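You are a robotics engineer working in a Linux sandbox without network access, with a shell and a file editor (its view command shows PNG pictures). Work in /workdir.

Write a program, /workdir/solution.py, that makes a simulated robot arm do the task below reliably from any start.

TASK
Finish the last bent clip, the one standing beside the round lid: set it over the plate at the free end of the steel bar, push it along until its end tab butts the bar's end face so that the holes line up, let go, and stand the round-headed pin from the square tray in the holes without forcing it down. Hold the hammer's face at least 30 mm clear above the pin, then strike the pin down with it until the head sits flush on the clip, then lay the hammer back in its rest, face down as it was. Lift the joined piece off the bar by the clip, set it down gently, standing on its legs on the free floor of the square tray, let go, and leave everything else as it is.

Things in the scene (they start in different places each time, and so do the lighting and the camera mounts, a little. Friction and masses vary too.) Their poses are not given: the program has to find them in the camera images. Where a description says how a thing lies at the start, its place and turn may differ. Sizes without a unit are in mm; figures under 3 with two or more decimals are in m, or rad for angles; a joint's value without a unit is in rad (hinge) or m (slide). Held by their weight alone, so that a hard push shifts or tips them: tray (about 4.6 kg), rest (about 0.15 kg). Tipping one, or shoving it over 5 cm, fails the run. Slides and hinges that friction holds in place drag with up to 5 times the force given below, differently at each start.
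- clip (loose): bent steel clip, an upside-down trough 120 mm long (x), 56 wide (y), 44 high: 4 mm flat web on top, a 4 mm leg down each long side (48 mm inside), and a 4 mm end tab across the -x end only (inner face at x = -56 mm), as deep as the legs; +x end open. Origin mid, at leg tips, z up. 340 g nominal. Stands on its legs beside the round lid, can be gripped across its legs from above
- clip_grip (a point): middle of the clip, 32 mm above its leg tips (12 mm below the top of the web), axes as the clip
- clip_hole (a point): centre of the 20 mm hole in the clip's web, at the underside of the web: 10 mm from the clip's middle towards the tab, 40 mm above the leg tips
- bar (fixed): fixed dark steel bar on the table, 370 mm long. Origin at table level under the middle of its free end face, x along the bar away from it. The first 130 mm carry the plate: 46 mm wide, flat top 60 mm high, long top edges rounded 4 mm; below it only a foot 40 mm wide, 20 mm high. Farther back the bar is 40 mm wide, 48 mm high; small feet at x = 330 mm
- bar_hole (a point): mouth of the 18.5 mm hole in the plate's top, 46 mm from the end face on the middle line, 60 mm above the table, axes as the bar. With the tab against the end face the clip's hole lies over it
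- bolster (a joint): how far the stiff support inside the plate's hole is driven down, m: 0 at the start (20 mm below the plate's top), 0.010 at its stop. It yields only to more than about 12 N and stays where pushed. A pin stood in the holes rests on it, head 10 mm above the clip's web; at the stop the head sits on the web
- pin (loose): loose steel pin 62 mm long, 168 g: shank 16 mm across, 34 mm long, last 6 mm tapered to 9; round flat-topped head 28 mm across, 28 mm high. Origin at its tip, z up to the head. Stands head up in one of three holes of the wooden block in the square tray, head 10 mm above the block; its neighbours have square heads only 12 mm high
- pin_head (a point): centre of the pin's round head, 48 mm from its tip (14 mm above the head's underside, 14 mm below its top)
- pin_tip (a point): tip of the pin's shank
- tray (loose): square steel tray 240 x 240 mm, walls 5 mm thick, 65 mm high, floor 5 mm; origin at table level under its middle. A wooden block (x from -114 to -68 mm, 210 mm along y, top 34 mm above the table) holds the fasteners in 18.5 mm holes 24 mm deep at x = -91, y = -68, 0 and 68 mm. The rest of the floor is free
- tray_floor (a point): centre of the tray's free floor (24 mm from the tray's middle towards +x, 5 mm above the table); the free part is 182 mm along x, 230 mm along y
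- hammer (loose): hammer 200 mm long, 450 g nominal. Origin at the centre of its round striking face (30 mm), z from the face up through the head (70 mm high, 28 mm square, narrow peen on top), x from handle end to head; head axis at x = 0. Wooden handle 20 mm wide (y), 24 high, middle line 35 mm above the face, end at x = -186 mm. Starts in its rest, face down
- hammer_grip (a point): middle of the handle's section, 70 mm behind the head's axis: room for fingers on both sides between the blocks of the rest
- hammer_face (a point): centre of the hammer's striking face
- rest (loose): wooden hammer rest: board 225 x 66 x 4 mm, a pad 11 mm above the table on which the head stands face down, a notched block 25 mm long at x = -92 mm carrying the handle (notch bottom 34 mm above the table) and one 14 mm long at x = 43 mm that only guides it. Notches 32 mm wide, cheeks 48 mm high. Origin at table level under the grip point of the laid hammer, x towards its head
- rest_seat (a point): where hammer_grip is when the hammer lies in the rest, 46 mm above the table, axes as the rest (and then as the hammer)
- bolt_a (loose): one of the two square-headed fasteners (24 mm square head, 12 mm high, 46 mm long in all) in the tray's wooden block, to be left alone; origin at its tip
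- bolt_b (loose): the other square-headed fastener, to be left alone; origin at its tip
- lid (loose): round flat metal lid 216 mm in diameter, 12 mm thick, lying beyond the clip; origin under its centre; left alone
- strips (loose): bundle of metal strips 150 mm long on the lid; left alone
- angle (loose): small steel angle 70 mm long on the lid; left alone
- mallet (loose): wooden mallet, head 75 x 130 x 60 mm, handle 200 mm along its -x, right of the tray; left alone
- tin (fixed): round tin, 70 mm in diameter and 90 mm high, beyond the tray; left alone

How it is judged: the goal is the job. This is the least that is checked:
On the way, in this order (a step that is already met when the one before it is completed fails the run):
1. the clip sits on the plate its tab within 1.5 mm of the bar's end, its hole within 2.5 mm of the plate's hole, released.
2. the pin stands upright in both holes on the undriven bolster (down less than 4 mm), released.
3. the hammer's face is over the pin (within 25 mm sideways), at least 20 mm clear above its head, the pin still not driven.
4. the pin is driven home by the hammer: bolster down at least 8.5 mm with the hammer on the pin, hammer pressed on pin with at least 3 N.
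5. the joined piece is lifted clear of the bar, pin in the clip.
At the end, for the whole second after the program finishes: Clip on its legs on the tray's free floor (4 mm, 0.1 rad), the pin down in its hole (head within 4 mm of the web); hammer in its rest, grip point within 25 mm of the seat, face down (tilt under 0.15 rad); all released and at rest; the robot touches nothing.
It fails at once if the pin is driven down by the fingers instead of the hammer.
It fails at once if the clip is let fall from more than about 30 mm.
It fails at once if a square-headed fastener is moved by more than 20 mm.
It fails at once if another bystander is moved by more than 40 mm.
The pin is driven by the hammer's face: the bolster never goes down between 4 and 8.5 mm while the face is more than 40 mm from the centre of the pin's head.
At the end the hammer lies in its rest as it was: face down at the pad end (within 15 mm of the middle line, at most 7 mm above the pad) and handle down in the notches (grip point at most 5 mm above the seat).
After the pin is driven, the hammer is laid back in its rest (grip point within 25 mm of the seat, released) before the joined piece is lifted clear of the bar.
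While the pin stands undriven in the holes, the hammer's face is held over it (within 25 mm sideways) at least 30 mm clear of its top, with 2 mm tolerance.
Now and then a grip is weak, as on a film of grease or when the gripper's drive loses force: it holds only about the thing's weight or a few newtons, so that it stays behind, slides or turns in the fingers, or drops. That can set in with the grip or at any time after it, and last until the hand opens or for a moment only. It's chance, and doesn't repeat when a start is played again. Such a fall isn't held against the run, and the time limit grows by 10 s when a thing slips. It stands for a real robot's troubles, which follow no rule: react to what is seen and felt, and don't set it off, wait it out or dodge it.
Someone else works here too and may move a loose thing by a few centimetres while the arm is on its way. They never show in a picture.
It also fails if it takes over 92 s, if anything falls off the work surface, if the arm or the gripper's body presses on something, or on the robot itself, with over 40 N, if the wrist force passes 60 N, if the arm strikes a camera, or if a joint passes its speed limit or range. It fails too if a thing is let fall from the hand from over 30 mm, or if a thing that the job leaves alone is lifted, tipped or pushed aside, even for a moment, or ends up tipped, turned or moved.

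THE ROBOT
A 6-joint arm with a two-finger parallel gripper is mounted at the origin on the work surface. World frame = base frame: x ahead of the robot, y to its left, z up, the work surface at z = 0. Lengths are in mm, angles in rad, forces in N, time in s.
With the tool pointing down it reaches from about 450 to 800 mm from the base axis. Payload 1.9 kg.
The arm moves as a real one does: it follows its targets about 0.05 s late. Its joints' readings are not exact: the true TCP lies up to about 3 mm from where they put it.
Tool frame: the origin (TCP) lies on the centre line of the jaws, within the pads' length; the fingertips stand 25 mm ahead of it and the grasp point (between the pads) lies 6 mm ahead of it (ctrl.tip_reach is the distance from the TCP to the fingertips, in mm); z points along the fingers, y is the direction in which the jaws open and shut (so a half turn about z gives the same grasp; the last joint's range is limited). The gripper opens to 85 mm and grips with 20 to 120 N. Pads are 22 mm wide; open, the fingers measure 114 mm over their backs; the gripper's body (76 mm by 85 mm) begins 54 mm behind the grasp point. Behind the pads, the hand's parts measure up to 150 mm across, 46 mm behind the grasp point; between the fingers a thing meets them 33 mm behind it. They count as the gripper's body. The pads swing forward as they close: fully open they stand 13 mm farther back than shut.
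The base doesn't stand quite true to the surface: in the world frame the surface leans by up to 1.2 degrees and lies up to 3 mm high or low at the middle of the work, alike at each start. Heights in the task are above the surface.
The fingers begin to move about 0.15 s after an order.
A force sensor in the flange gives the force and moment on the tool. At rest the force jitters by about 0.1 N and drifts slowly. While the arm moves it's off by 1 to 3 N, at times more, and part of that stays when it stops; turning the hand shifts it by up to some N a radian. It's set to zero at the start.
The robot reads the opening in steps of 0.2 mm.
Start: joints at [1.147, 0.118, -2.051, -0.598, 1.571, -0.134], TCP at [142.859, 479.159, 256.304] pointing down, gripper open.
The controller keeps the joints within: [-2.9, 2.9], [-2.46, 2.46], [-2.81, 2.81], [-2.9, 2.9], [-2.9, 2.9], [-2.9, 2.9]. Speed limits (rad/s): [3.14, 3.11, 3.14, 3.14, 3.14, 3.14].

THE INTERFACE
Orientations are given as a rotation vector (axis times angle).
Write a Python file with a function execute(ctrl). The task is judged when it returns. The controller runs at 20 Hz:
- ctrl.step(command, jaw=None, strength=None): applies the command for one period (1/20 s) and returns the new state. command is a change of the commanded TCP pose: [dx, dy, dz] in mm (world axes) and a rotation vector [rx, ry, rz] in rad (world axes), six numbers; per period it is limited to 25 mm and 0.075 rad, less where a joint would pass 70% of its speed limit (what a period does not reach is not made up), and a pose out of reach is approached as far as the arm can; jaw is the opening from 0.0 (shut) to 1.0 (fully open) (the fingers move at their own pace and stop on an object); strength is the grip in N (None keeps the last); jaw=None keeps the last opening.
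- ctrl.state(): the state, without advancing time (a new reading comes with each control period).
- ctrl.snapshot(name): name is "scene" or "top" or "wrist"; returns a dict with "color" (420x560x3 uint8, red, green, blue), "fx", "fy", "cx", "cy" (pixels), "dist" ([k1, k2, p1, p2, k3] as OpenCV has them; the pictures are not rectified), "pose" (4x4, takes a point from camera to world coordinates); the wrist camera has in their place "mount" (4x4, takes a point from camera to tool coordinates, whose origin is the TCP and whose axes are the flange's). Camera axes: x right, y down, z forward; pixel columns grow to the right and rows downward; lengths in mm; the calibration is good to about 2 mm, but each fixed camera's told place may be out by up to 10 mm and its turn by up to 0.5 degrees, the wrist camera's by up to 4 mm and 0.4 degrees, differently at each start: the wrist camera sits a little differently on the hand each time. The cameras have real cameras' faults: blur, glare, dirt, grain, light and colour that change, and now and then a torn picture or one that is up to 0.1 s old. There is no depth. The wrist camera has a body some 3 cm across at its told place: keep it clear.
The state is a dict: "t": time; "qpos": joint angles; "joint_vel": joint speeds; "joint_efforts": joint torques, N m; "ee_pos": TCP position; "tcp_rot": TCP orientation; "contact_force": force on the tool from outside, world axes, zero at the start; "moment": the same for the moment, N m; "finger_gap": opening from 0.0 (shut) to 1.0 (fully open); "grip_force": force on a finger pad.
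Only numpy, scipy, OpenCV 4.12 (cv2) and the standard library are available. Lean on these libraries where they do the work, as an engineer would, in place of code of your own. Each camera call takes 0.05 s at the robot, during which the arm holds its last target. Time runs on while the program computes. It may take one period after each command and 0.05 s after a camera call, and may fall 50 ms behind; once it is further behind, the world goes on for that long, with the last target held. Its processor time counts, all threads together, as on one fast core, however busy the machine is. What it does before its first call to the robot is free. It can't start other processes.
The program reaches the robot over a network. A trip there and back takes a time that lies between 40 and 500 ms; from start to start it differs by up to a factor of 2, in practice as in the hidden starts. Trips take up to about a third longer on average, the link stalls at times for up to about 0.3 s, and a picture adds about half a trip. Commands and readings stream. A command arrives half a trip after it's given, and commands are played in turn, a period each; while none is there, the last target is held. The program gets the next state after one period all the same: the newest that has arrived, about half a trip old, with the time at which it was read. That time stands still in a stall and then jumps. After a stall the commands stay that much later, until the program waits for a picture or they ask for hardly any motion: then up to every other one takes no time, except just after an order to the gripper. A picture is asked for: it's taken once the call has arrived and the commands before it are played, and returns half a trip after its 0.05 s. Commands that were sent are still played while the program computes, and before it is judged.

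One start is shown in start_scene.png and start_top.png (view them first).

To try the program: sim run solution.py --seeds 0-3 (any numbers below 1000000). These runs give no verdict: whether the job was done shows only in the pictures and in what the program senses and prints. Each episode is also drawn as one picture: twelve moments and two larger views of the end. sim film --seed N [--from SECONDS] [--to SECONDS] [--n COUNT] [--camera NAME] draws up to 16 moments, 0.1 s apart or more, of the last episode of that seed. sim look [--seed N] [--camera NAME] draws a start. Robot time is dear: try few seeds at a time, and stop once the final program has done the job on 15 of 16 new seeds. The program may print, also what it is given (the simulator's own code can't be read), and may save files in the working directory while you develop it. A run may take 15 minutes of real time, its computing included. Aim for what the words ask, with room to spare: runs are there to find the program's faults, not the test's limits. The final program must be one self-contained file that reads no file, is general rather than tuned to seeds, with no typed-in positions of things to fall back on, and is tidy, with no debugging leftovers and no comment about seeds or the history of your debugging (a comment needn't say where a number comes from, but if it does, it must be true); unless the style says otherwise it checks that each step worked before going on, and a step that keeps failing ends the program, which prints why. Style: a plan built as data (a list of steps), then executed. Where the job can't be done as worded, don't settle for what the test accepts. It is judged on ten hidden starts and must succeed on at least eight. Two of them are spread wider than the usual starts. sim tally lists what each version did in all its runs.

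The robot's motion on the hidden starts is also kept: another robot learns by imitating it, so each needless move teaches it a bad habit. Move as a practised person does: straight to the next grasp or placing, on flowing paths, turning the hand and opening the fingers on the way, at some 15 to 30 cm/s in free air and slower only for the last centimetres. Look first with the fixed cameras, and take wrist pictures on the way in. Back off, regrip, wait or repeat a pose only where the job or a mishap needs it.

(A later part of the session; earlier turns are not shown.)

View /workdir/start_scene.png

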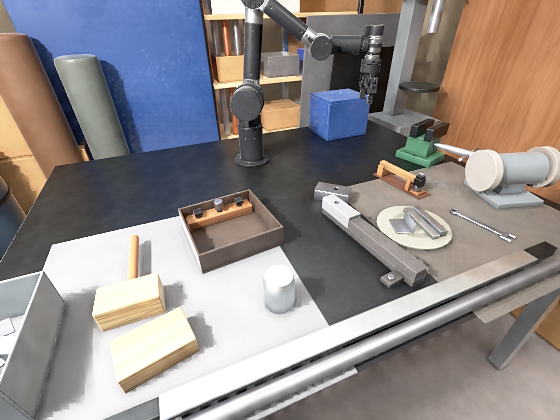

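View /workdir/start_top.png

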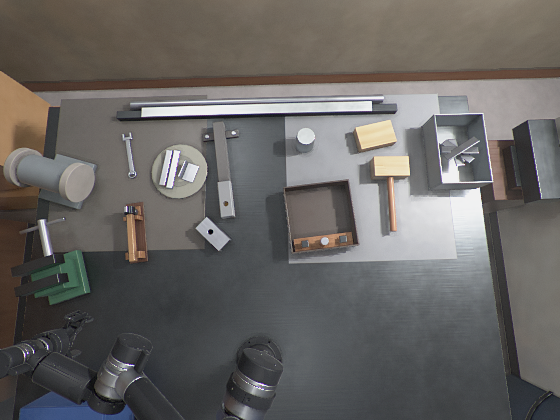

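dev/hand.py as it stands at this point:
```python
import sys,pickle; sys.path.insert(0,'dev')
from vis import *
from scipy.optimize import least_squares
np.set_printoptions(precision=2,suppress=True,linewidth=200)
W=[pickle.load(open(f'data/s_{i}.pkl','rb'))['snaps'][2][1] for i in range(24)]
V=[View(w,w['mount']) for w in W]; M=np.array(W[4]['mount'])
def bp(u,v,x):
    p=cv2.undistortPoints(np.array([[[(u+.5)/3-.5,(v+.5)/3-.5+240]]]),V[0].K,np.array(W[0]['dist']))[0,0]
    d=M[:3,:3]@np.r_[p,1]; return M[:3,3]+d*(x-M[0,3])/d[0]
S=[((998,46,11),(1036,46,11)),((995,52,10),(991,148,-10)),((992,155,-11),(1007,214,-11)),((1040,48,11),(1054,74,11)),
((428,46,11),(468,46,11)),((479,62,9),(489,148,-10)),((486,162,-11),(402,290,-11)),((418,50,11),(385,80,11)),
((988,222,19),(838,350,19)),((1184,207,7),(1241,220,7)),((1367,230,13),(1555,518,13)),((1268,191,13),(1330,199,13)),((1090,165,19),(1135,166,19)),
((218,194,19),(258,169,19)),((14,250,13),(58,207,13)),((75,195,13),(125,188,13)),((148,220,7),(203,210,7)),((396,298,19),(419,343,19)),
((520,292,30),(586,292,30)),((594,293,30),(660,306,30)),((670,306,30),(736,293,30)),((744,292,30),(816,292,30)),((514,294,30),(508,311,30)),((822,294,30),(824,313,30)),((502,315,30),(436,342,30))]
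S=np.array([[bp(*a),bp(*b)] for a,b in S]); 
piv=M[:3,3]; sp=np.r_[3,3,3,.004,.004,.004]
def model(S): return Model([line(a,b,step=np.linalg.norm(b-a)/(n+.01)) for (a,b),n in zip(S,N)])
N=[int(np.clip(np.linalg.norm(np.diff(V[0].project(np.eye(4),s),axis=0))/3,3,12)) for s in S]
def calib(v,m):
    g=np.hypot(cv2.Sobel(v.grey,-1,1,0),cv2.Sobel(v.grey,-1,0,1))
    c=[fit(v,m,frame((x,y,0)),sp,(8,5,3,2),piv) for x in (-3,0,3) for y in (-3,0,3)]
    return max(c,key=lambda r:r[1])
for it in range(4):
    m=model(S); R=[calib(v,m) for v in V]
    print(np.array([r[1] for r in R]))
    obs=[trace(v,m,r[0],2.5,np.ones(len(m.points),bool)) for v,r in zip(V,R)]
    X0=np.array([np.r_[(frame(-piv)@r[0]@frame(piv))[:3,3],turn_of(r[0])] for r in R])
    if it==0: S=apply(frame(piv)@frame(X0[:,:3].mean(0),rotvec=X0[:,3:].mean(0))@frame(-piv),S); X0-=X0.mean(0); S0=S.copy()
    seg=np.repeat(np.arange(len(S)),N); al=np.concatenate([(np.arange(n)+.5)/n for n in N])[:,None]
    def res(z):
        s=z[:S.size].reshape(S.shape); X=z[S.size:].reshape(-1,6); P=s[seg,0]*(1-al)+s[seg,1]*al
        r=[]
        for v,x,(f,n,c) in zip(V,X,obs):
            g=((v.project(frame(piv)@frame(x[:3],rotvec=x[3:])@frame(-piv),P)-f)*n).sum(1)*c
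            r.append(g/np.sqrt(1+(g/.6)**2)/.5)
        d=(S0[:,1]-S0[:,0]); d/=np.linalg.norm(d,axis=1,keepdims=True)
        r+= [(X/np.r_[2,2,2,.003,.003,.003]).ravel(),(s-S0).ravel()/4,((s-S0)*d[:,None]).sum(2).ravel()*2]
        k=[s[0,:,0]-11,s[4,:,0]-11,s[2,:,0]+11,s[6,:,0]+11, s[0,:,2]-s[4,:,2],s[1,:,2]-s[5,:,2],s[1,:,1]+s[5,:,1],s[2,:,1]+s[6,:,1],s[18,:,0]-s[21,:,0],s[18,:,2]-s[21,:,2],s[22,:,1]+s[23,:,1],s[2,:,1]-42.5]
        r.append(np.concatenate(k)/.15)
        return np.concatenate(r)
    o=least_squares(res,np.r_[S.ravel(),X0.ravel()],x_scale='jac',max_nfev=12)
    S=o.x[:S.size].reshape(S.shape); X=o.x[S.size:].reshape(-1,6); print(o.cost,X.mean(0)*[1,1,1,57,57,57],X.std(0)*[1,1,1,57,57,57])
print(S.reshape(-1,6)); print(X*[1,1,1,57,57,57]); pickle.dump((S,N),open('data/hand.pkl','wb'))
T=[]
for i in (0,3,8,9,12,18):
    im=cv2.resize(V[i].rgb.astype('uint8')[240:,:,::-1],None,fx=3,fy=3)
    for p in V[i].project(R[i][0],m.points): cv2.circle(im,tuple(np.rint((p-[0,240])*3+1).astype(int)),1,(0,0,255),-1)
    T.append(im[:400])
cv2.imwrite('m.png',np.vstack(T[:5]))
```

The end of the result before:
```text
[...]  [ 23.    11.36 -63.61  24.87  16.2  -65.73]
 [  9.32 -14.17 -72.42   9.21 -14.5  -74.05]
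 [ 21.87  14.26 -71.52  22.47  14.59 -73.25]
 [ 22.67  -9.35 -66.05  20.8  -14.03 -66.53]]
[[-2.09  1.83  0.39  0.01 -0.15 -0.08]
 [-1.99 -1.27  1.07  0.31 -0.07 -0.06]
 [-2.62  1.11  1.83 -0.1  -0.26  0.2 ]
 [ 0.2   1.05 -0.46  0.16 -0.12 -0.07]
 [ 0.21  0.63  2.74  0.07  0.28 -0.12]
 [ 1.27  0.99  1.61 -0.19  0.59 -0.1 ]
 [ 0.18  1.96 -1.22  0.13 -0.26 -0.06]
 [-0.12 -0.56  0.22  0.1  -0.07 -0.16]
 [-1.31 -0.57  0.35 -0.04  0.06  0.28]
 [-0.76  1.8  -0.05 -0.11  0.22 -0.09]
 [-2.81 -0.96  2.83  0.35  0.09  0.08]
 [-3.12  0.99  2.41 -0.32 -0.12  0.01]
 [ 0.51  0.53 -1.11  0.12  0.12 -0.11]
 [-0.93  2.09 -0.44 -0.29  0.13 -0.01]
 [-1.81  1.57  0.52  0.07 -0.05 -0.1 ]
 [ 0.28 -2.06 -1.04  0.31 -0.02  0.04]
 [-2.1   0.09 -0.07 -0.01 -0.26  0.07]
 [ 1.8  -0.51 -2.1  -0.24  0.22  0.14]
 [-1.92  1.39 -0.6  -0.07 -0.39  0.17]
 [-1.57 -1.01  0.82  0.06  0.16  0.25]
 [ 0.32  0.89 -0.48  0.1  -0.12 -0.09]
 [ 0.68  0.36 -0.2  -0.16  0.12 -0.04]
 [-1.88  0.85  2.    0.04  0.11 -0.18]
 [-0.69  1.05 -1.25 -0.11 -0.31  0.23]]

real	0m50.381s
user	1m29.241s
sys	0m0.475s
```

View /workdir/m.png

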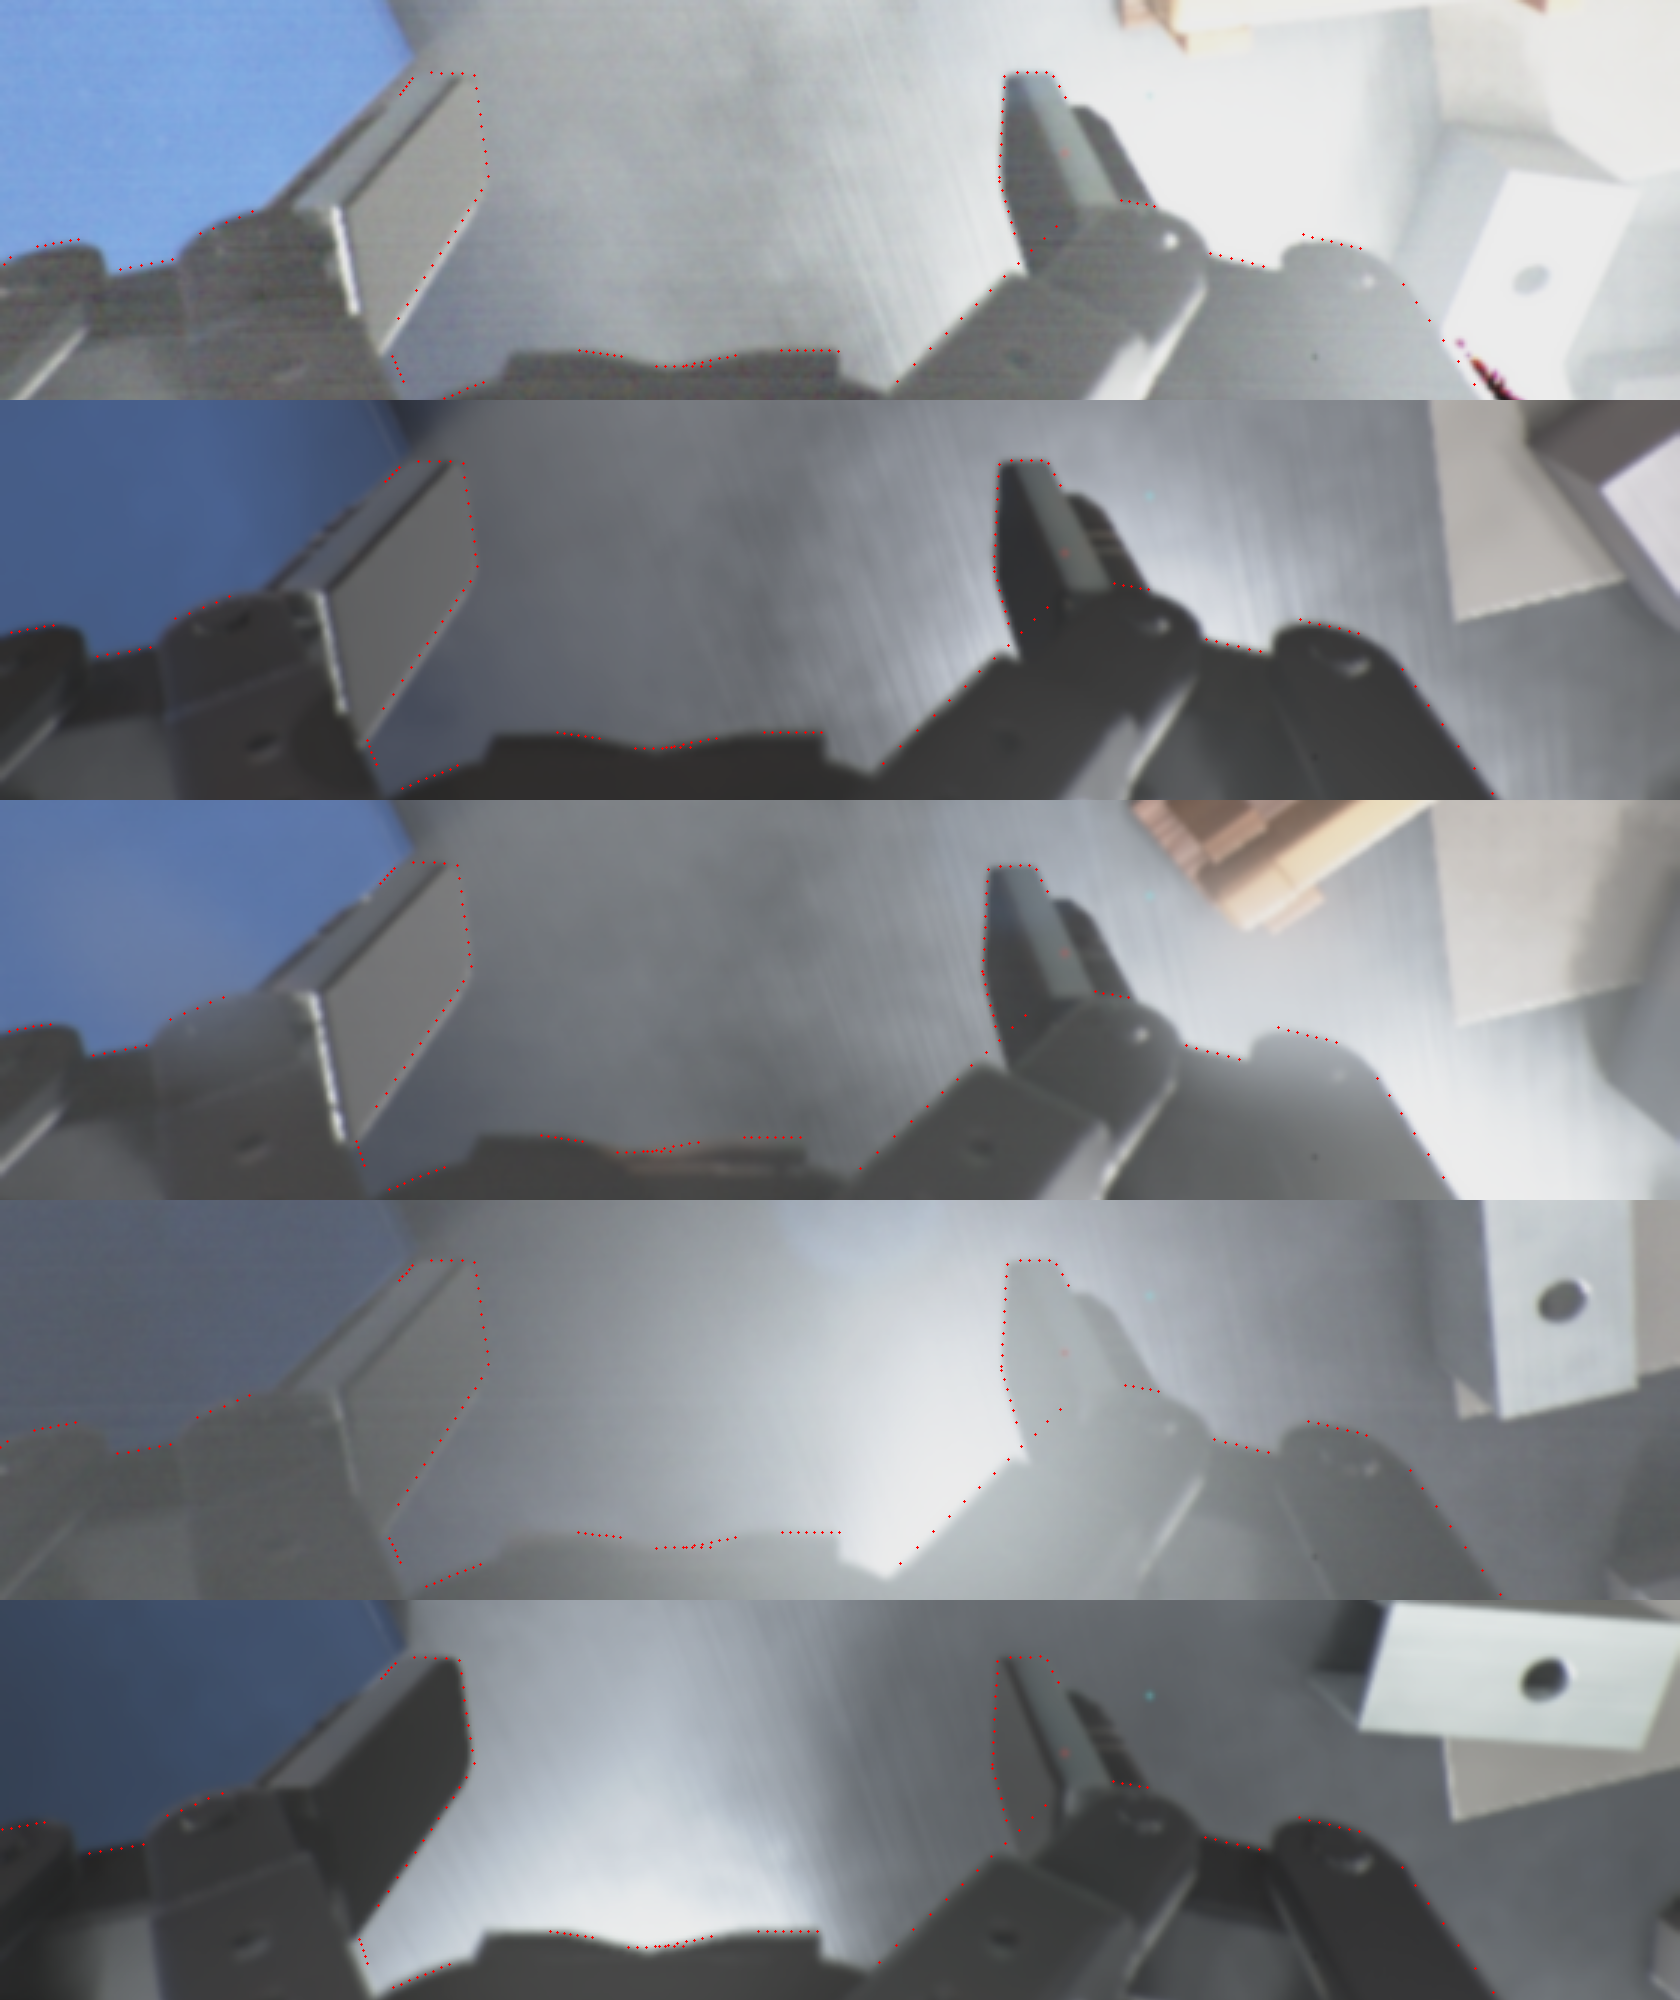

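```bash
cd /workdir; python3 - <<'E'
s=open('dev/hand.py').read()
s=s.replace("piv=M[:3,3]","REF=V[4].project(np.eye(4),S); piv=M[:3,3]")
s=s.replace("(s-S0).ravel()/4,((s-S0)*d[:,None]).sum(2).ravel()*2]","(s-S0).ravel()/6,(V[4].project(frame(piv)@frame(X[4,:3],rotvec=X[4,3:])@frame(-piv),s)-REF).ravel()/.35,((s[:,1]-s[:,0])[[0,2,3,4,6,7,8,9,11,12,13,14,15,16,17,18,19,20,21,22,23],0])/.5]")
s=s.replace("((988,222,19),(838,350,19))","((985,225,19),(838,350,19))").replace("T[:5]","T[:4]")
open('dev/hand.py','w').write(s)
E
OMP_NUM_THREADS=4 python3 dev/hand.py
```

View /workdir/m.png

```text
[0.51 0.61 0.63 0.73 0.84 0.88 0.65 0.75 0.66 0.67 0.68 0.63 0.81 0.65 0.6  0.78 0.58 0.73 0.55 0.69 0.68 0.81 0.75 0.58]
906.8609474403055 [-1.16  0.64  0.47  0.   -0.01  0.  ] [1.38 1.1  1.36 0.19 0.21 0.16]
[0.76 0.86 0.82 0.91 0.82 0.87 0.79 0.89 0.76 0.77 0.95 0.81 0.92 0.85 0.83 0.96 0.86 0.7  0.74 0.9  0.92 0.97 0.9  0.73]
852.6013980733592 [-0.89  0.53  0.47  0.   -0.01  0.01] [1.28 1.03 1.33 0.2  0.18 0.16]
[0.89 0.85 0.89 0.87 0.87 0.96 0.91 0.91 0.86 0.77 0.97 0.89 0.96 0.89 0.86 0.95 0.94 0.66 0.83 0.91 0.94 0.97 0.93 0.96]
845.1699243269243 [-0.83  0.5   0.48  0.   -0.01  0.01] [1.29 1.04 1.34 0.19 0.18 0.17]
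[0.88 0.85 0.92 0.95 0.9  0.94 0.91 0.91 0.85 0.79 0.97 0.91 0.95 0.91 0.88 0.96 0.94 0.66 0.85 0.89 0.95 0.97 0.93 0.96]
855.8013769890229 [-0.82  0.5   0.48  0.   -0.    0.01] [1.28 1.04 1.34 0.19 0.17 0.16]
[[ 10.91  41.93   4.71  11.04  47.91   4.87]
 [  7.17  42.47  10.47 -10.37  42.51  10.21]
 [-11.03  42.45   8.98 -11.05  42.3   -7.02]
 [ 10.48  48.78   5.09  10.48  48.91  -3.7 ]
 [ 11.09 -47.89   4.76  10.97 -41.51   4.84]
 [  5.59 -42.42  10.48 -10.25 -42.51  10.21]
 [-10.97 -42.51   7.21 -11.01 -42.27 -23.61]
 [  9.76 -50.08   5.83   9.75 -50.66  -4.02]
 [ 25.79  28.92 -59.48  25.99  17.14 -73.24]
 [ 11.89  55.02 -38.29  11.85  60.43 -40.57]
 [ 14.1   70.75 -45.87  17.21  63.95 -79.8 ]
 [ 14.23  63.93 -38.71  14.3   69.78 -40.69]
 [ 12.75  46.56 -30.85  12.72  51.9  -30.84]
 [ 17.09 -48.04 -43.22  17.09 -46.52 -38.67]
 [ 11.67 -69.97 -46.38  11.65 -71.64 -38.71]
 [ 15.84 -64.94 -42.58  15.83 -60.41 -41.03]
 [ 11.43 -59.29 -40.49  11.43 -54.2  -38.57]
 [ 22.99 -17.17 -65.1   22.99 -13.25 -69.66]
 [ 19.34  -9.7  -59.75  19.36  -4.08 -59.79]
 [ 19.82  -3.19 -60.39  19.88   2.62 -61.96]
 [ 19.07   3.21 -61.1   19.12   8.53 -59.73]
 [ 19.36   9.19 -59.74  19.39  15.22 -59.77]
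 [  8.37 -15.87 -47.26   8.21 -15.92 -49.38]
 [ 20.25  15.93 -61.06  20.22  16.02 -63.19]
 [ 18.18 -10.93 -61.12  15.47 -17.02 -61.1 ]]
[[-2.02  1.59  0.55  0.01 -0.22 -0.26]
 [-1.62 -1.45  0.77  0.27 -0.08 -0.04]
 [-2.6   1.09  1.79 -0.12 -0.19  0.22]
 [ 0.13  1.08 -0.3   0.14 -0.06 -0.03]
 [-0.05  0.63  3.55  0.03  0.18 -0.22]
 [ 1.52  0.87  2.22 -0.22  0.39 -0.12]
 [-0.03  1.9  -1.2   0.12 -0.12 -0.08]
 [ 0.13 -0.82  0.34  0.03 -0.16 -0.2 ]
 [-1.23 -0.42  0.57 -0.02  0.03  0.34]
 [-0.79  1.72  0.04 -0.14  0.26 -0.1 ]
 [-2.56 -0.93  2.85  0.35  0.03  0.12]
 [-3.01  0.83  2.41 -0.37 -0.12 -0.03]
 [ 0.46  0.66 -0.93  0.21  0.15 -0.09]
 [-0.92  1.71 -0.54 -0.37  0.2  -0.12]
 [-1.92  1.72  0.52  0.08  0.05 -0.02]
 [ 0.5  -1.79 -0.73  0.38 -0.14  0.15]
 [-1.93 -0.15 -0.3  -0.07 -0.21  0.04]
 [ 1.46  0.02 -1.05 -0.13  0.14  0.16]
 [-2.03  1.42 -0.74 -0.03 -0.26  0.18]
 [-1.57 -0.86  1.04  0.08  0.16  0.31]
 [ 0.22  0.97 -0.18  0.08 -0.09 -0.04]
 [ 0.71  0.37  0.11 -0.18  0.09 -0.01]
 [-1.79  0.91  2.14  0.05  0.09 -0.14]
 [-0.71  0.84 -1.31 -0.13 -0.23  0.17]]
```

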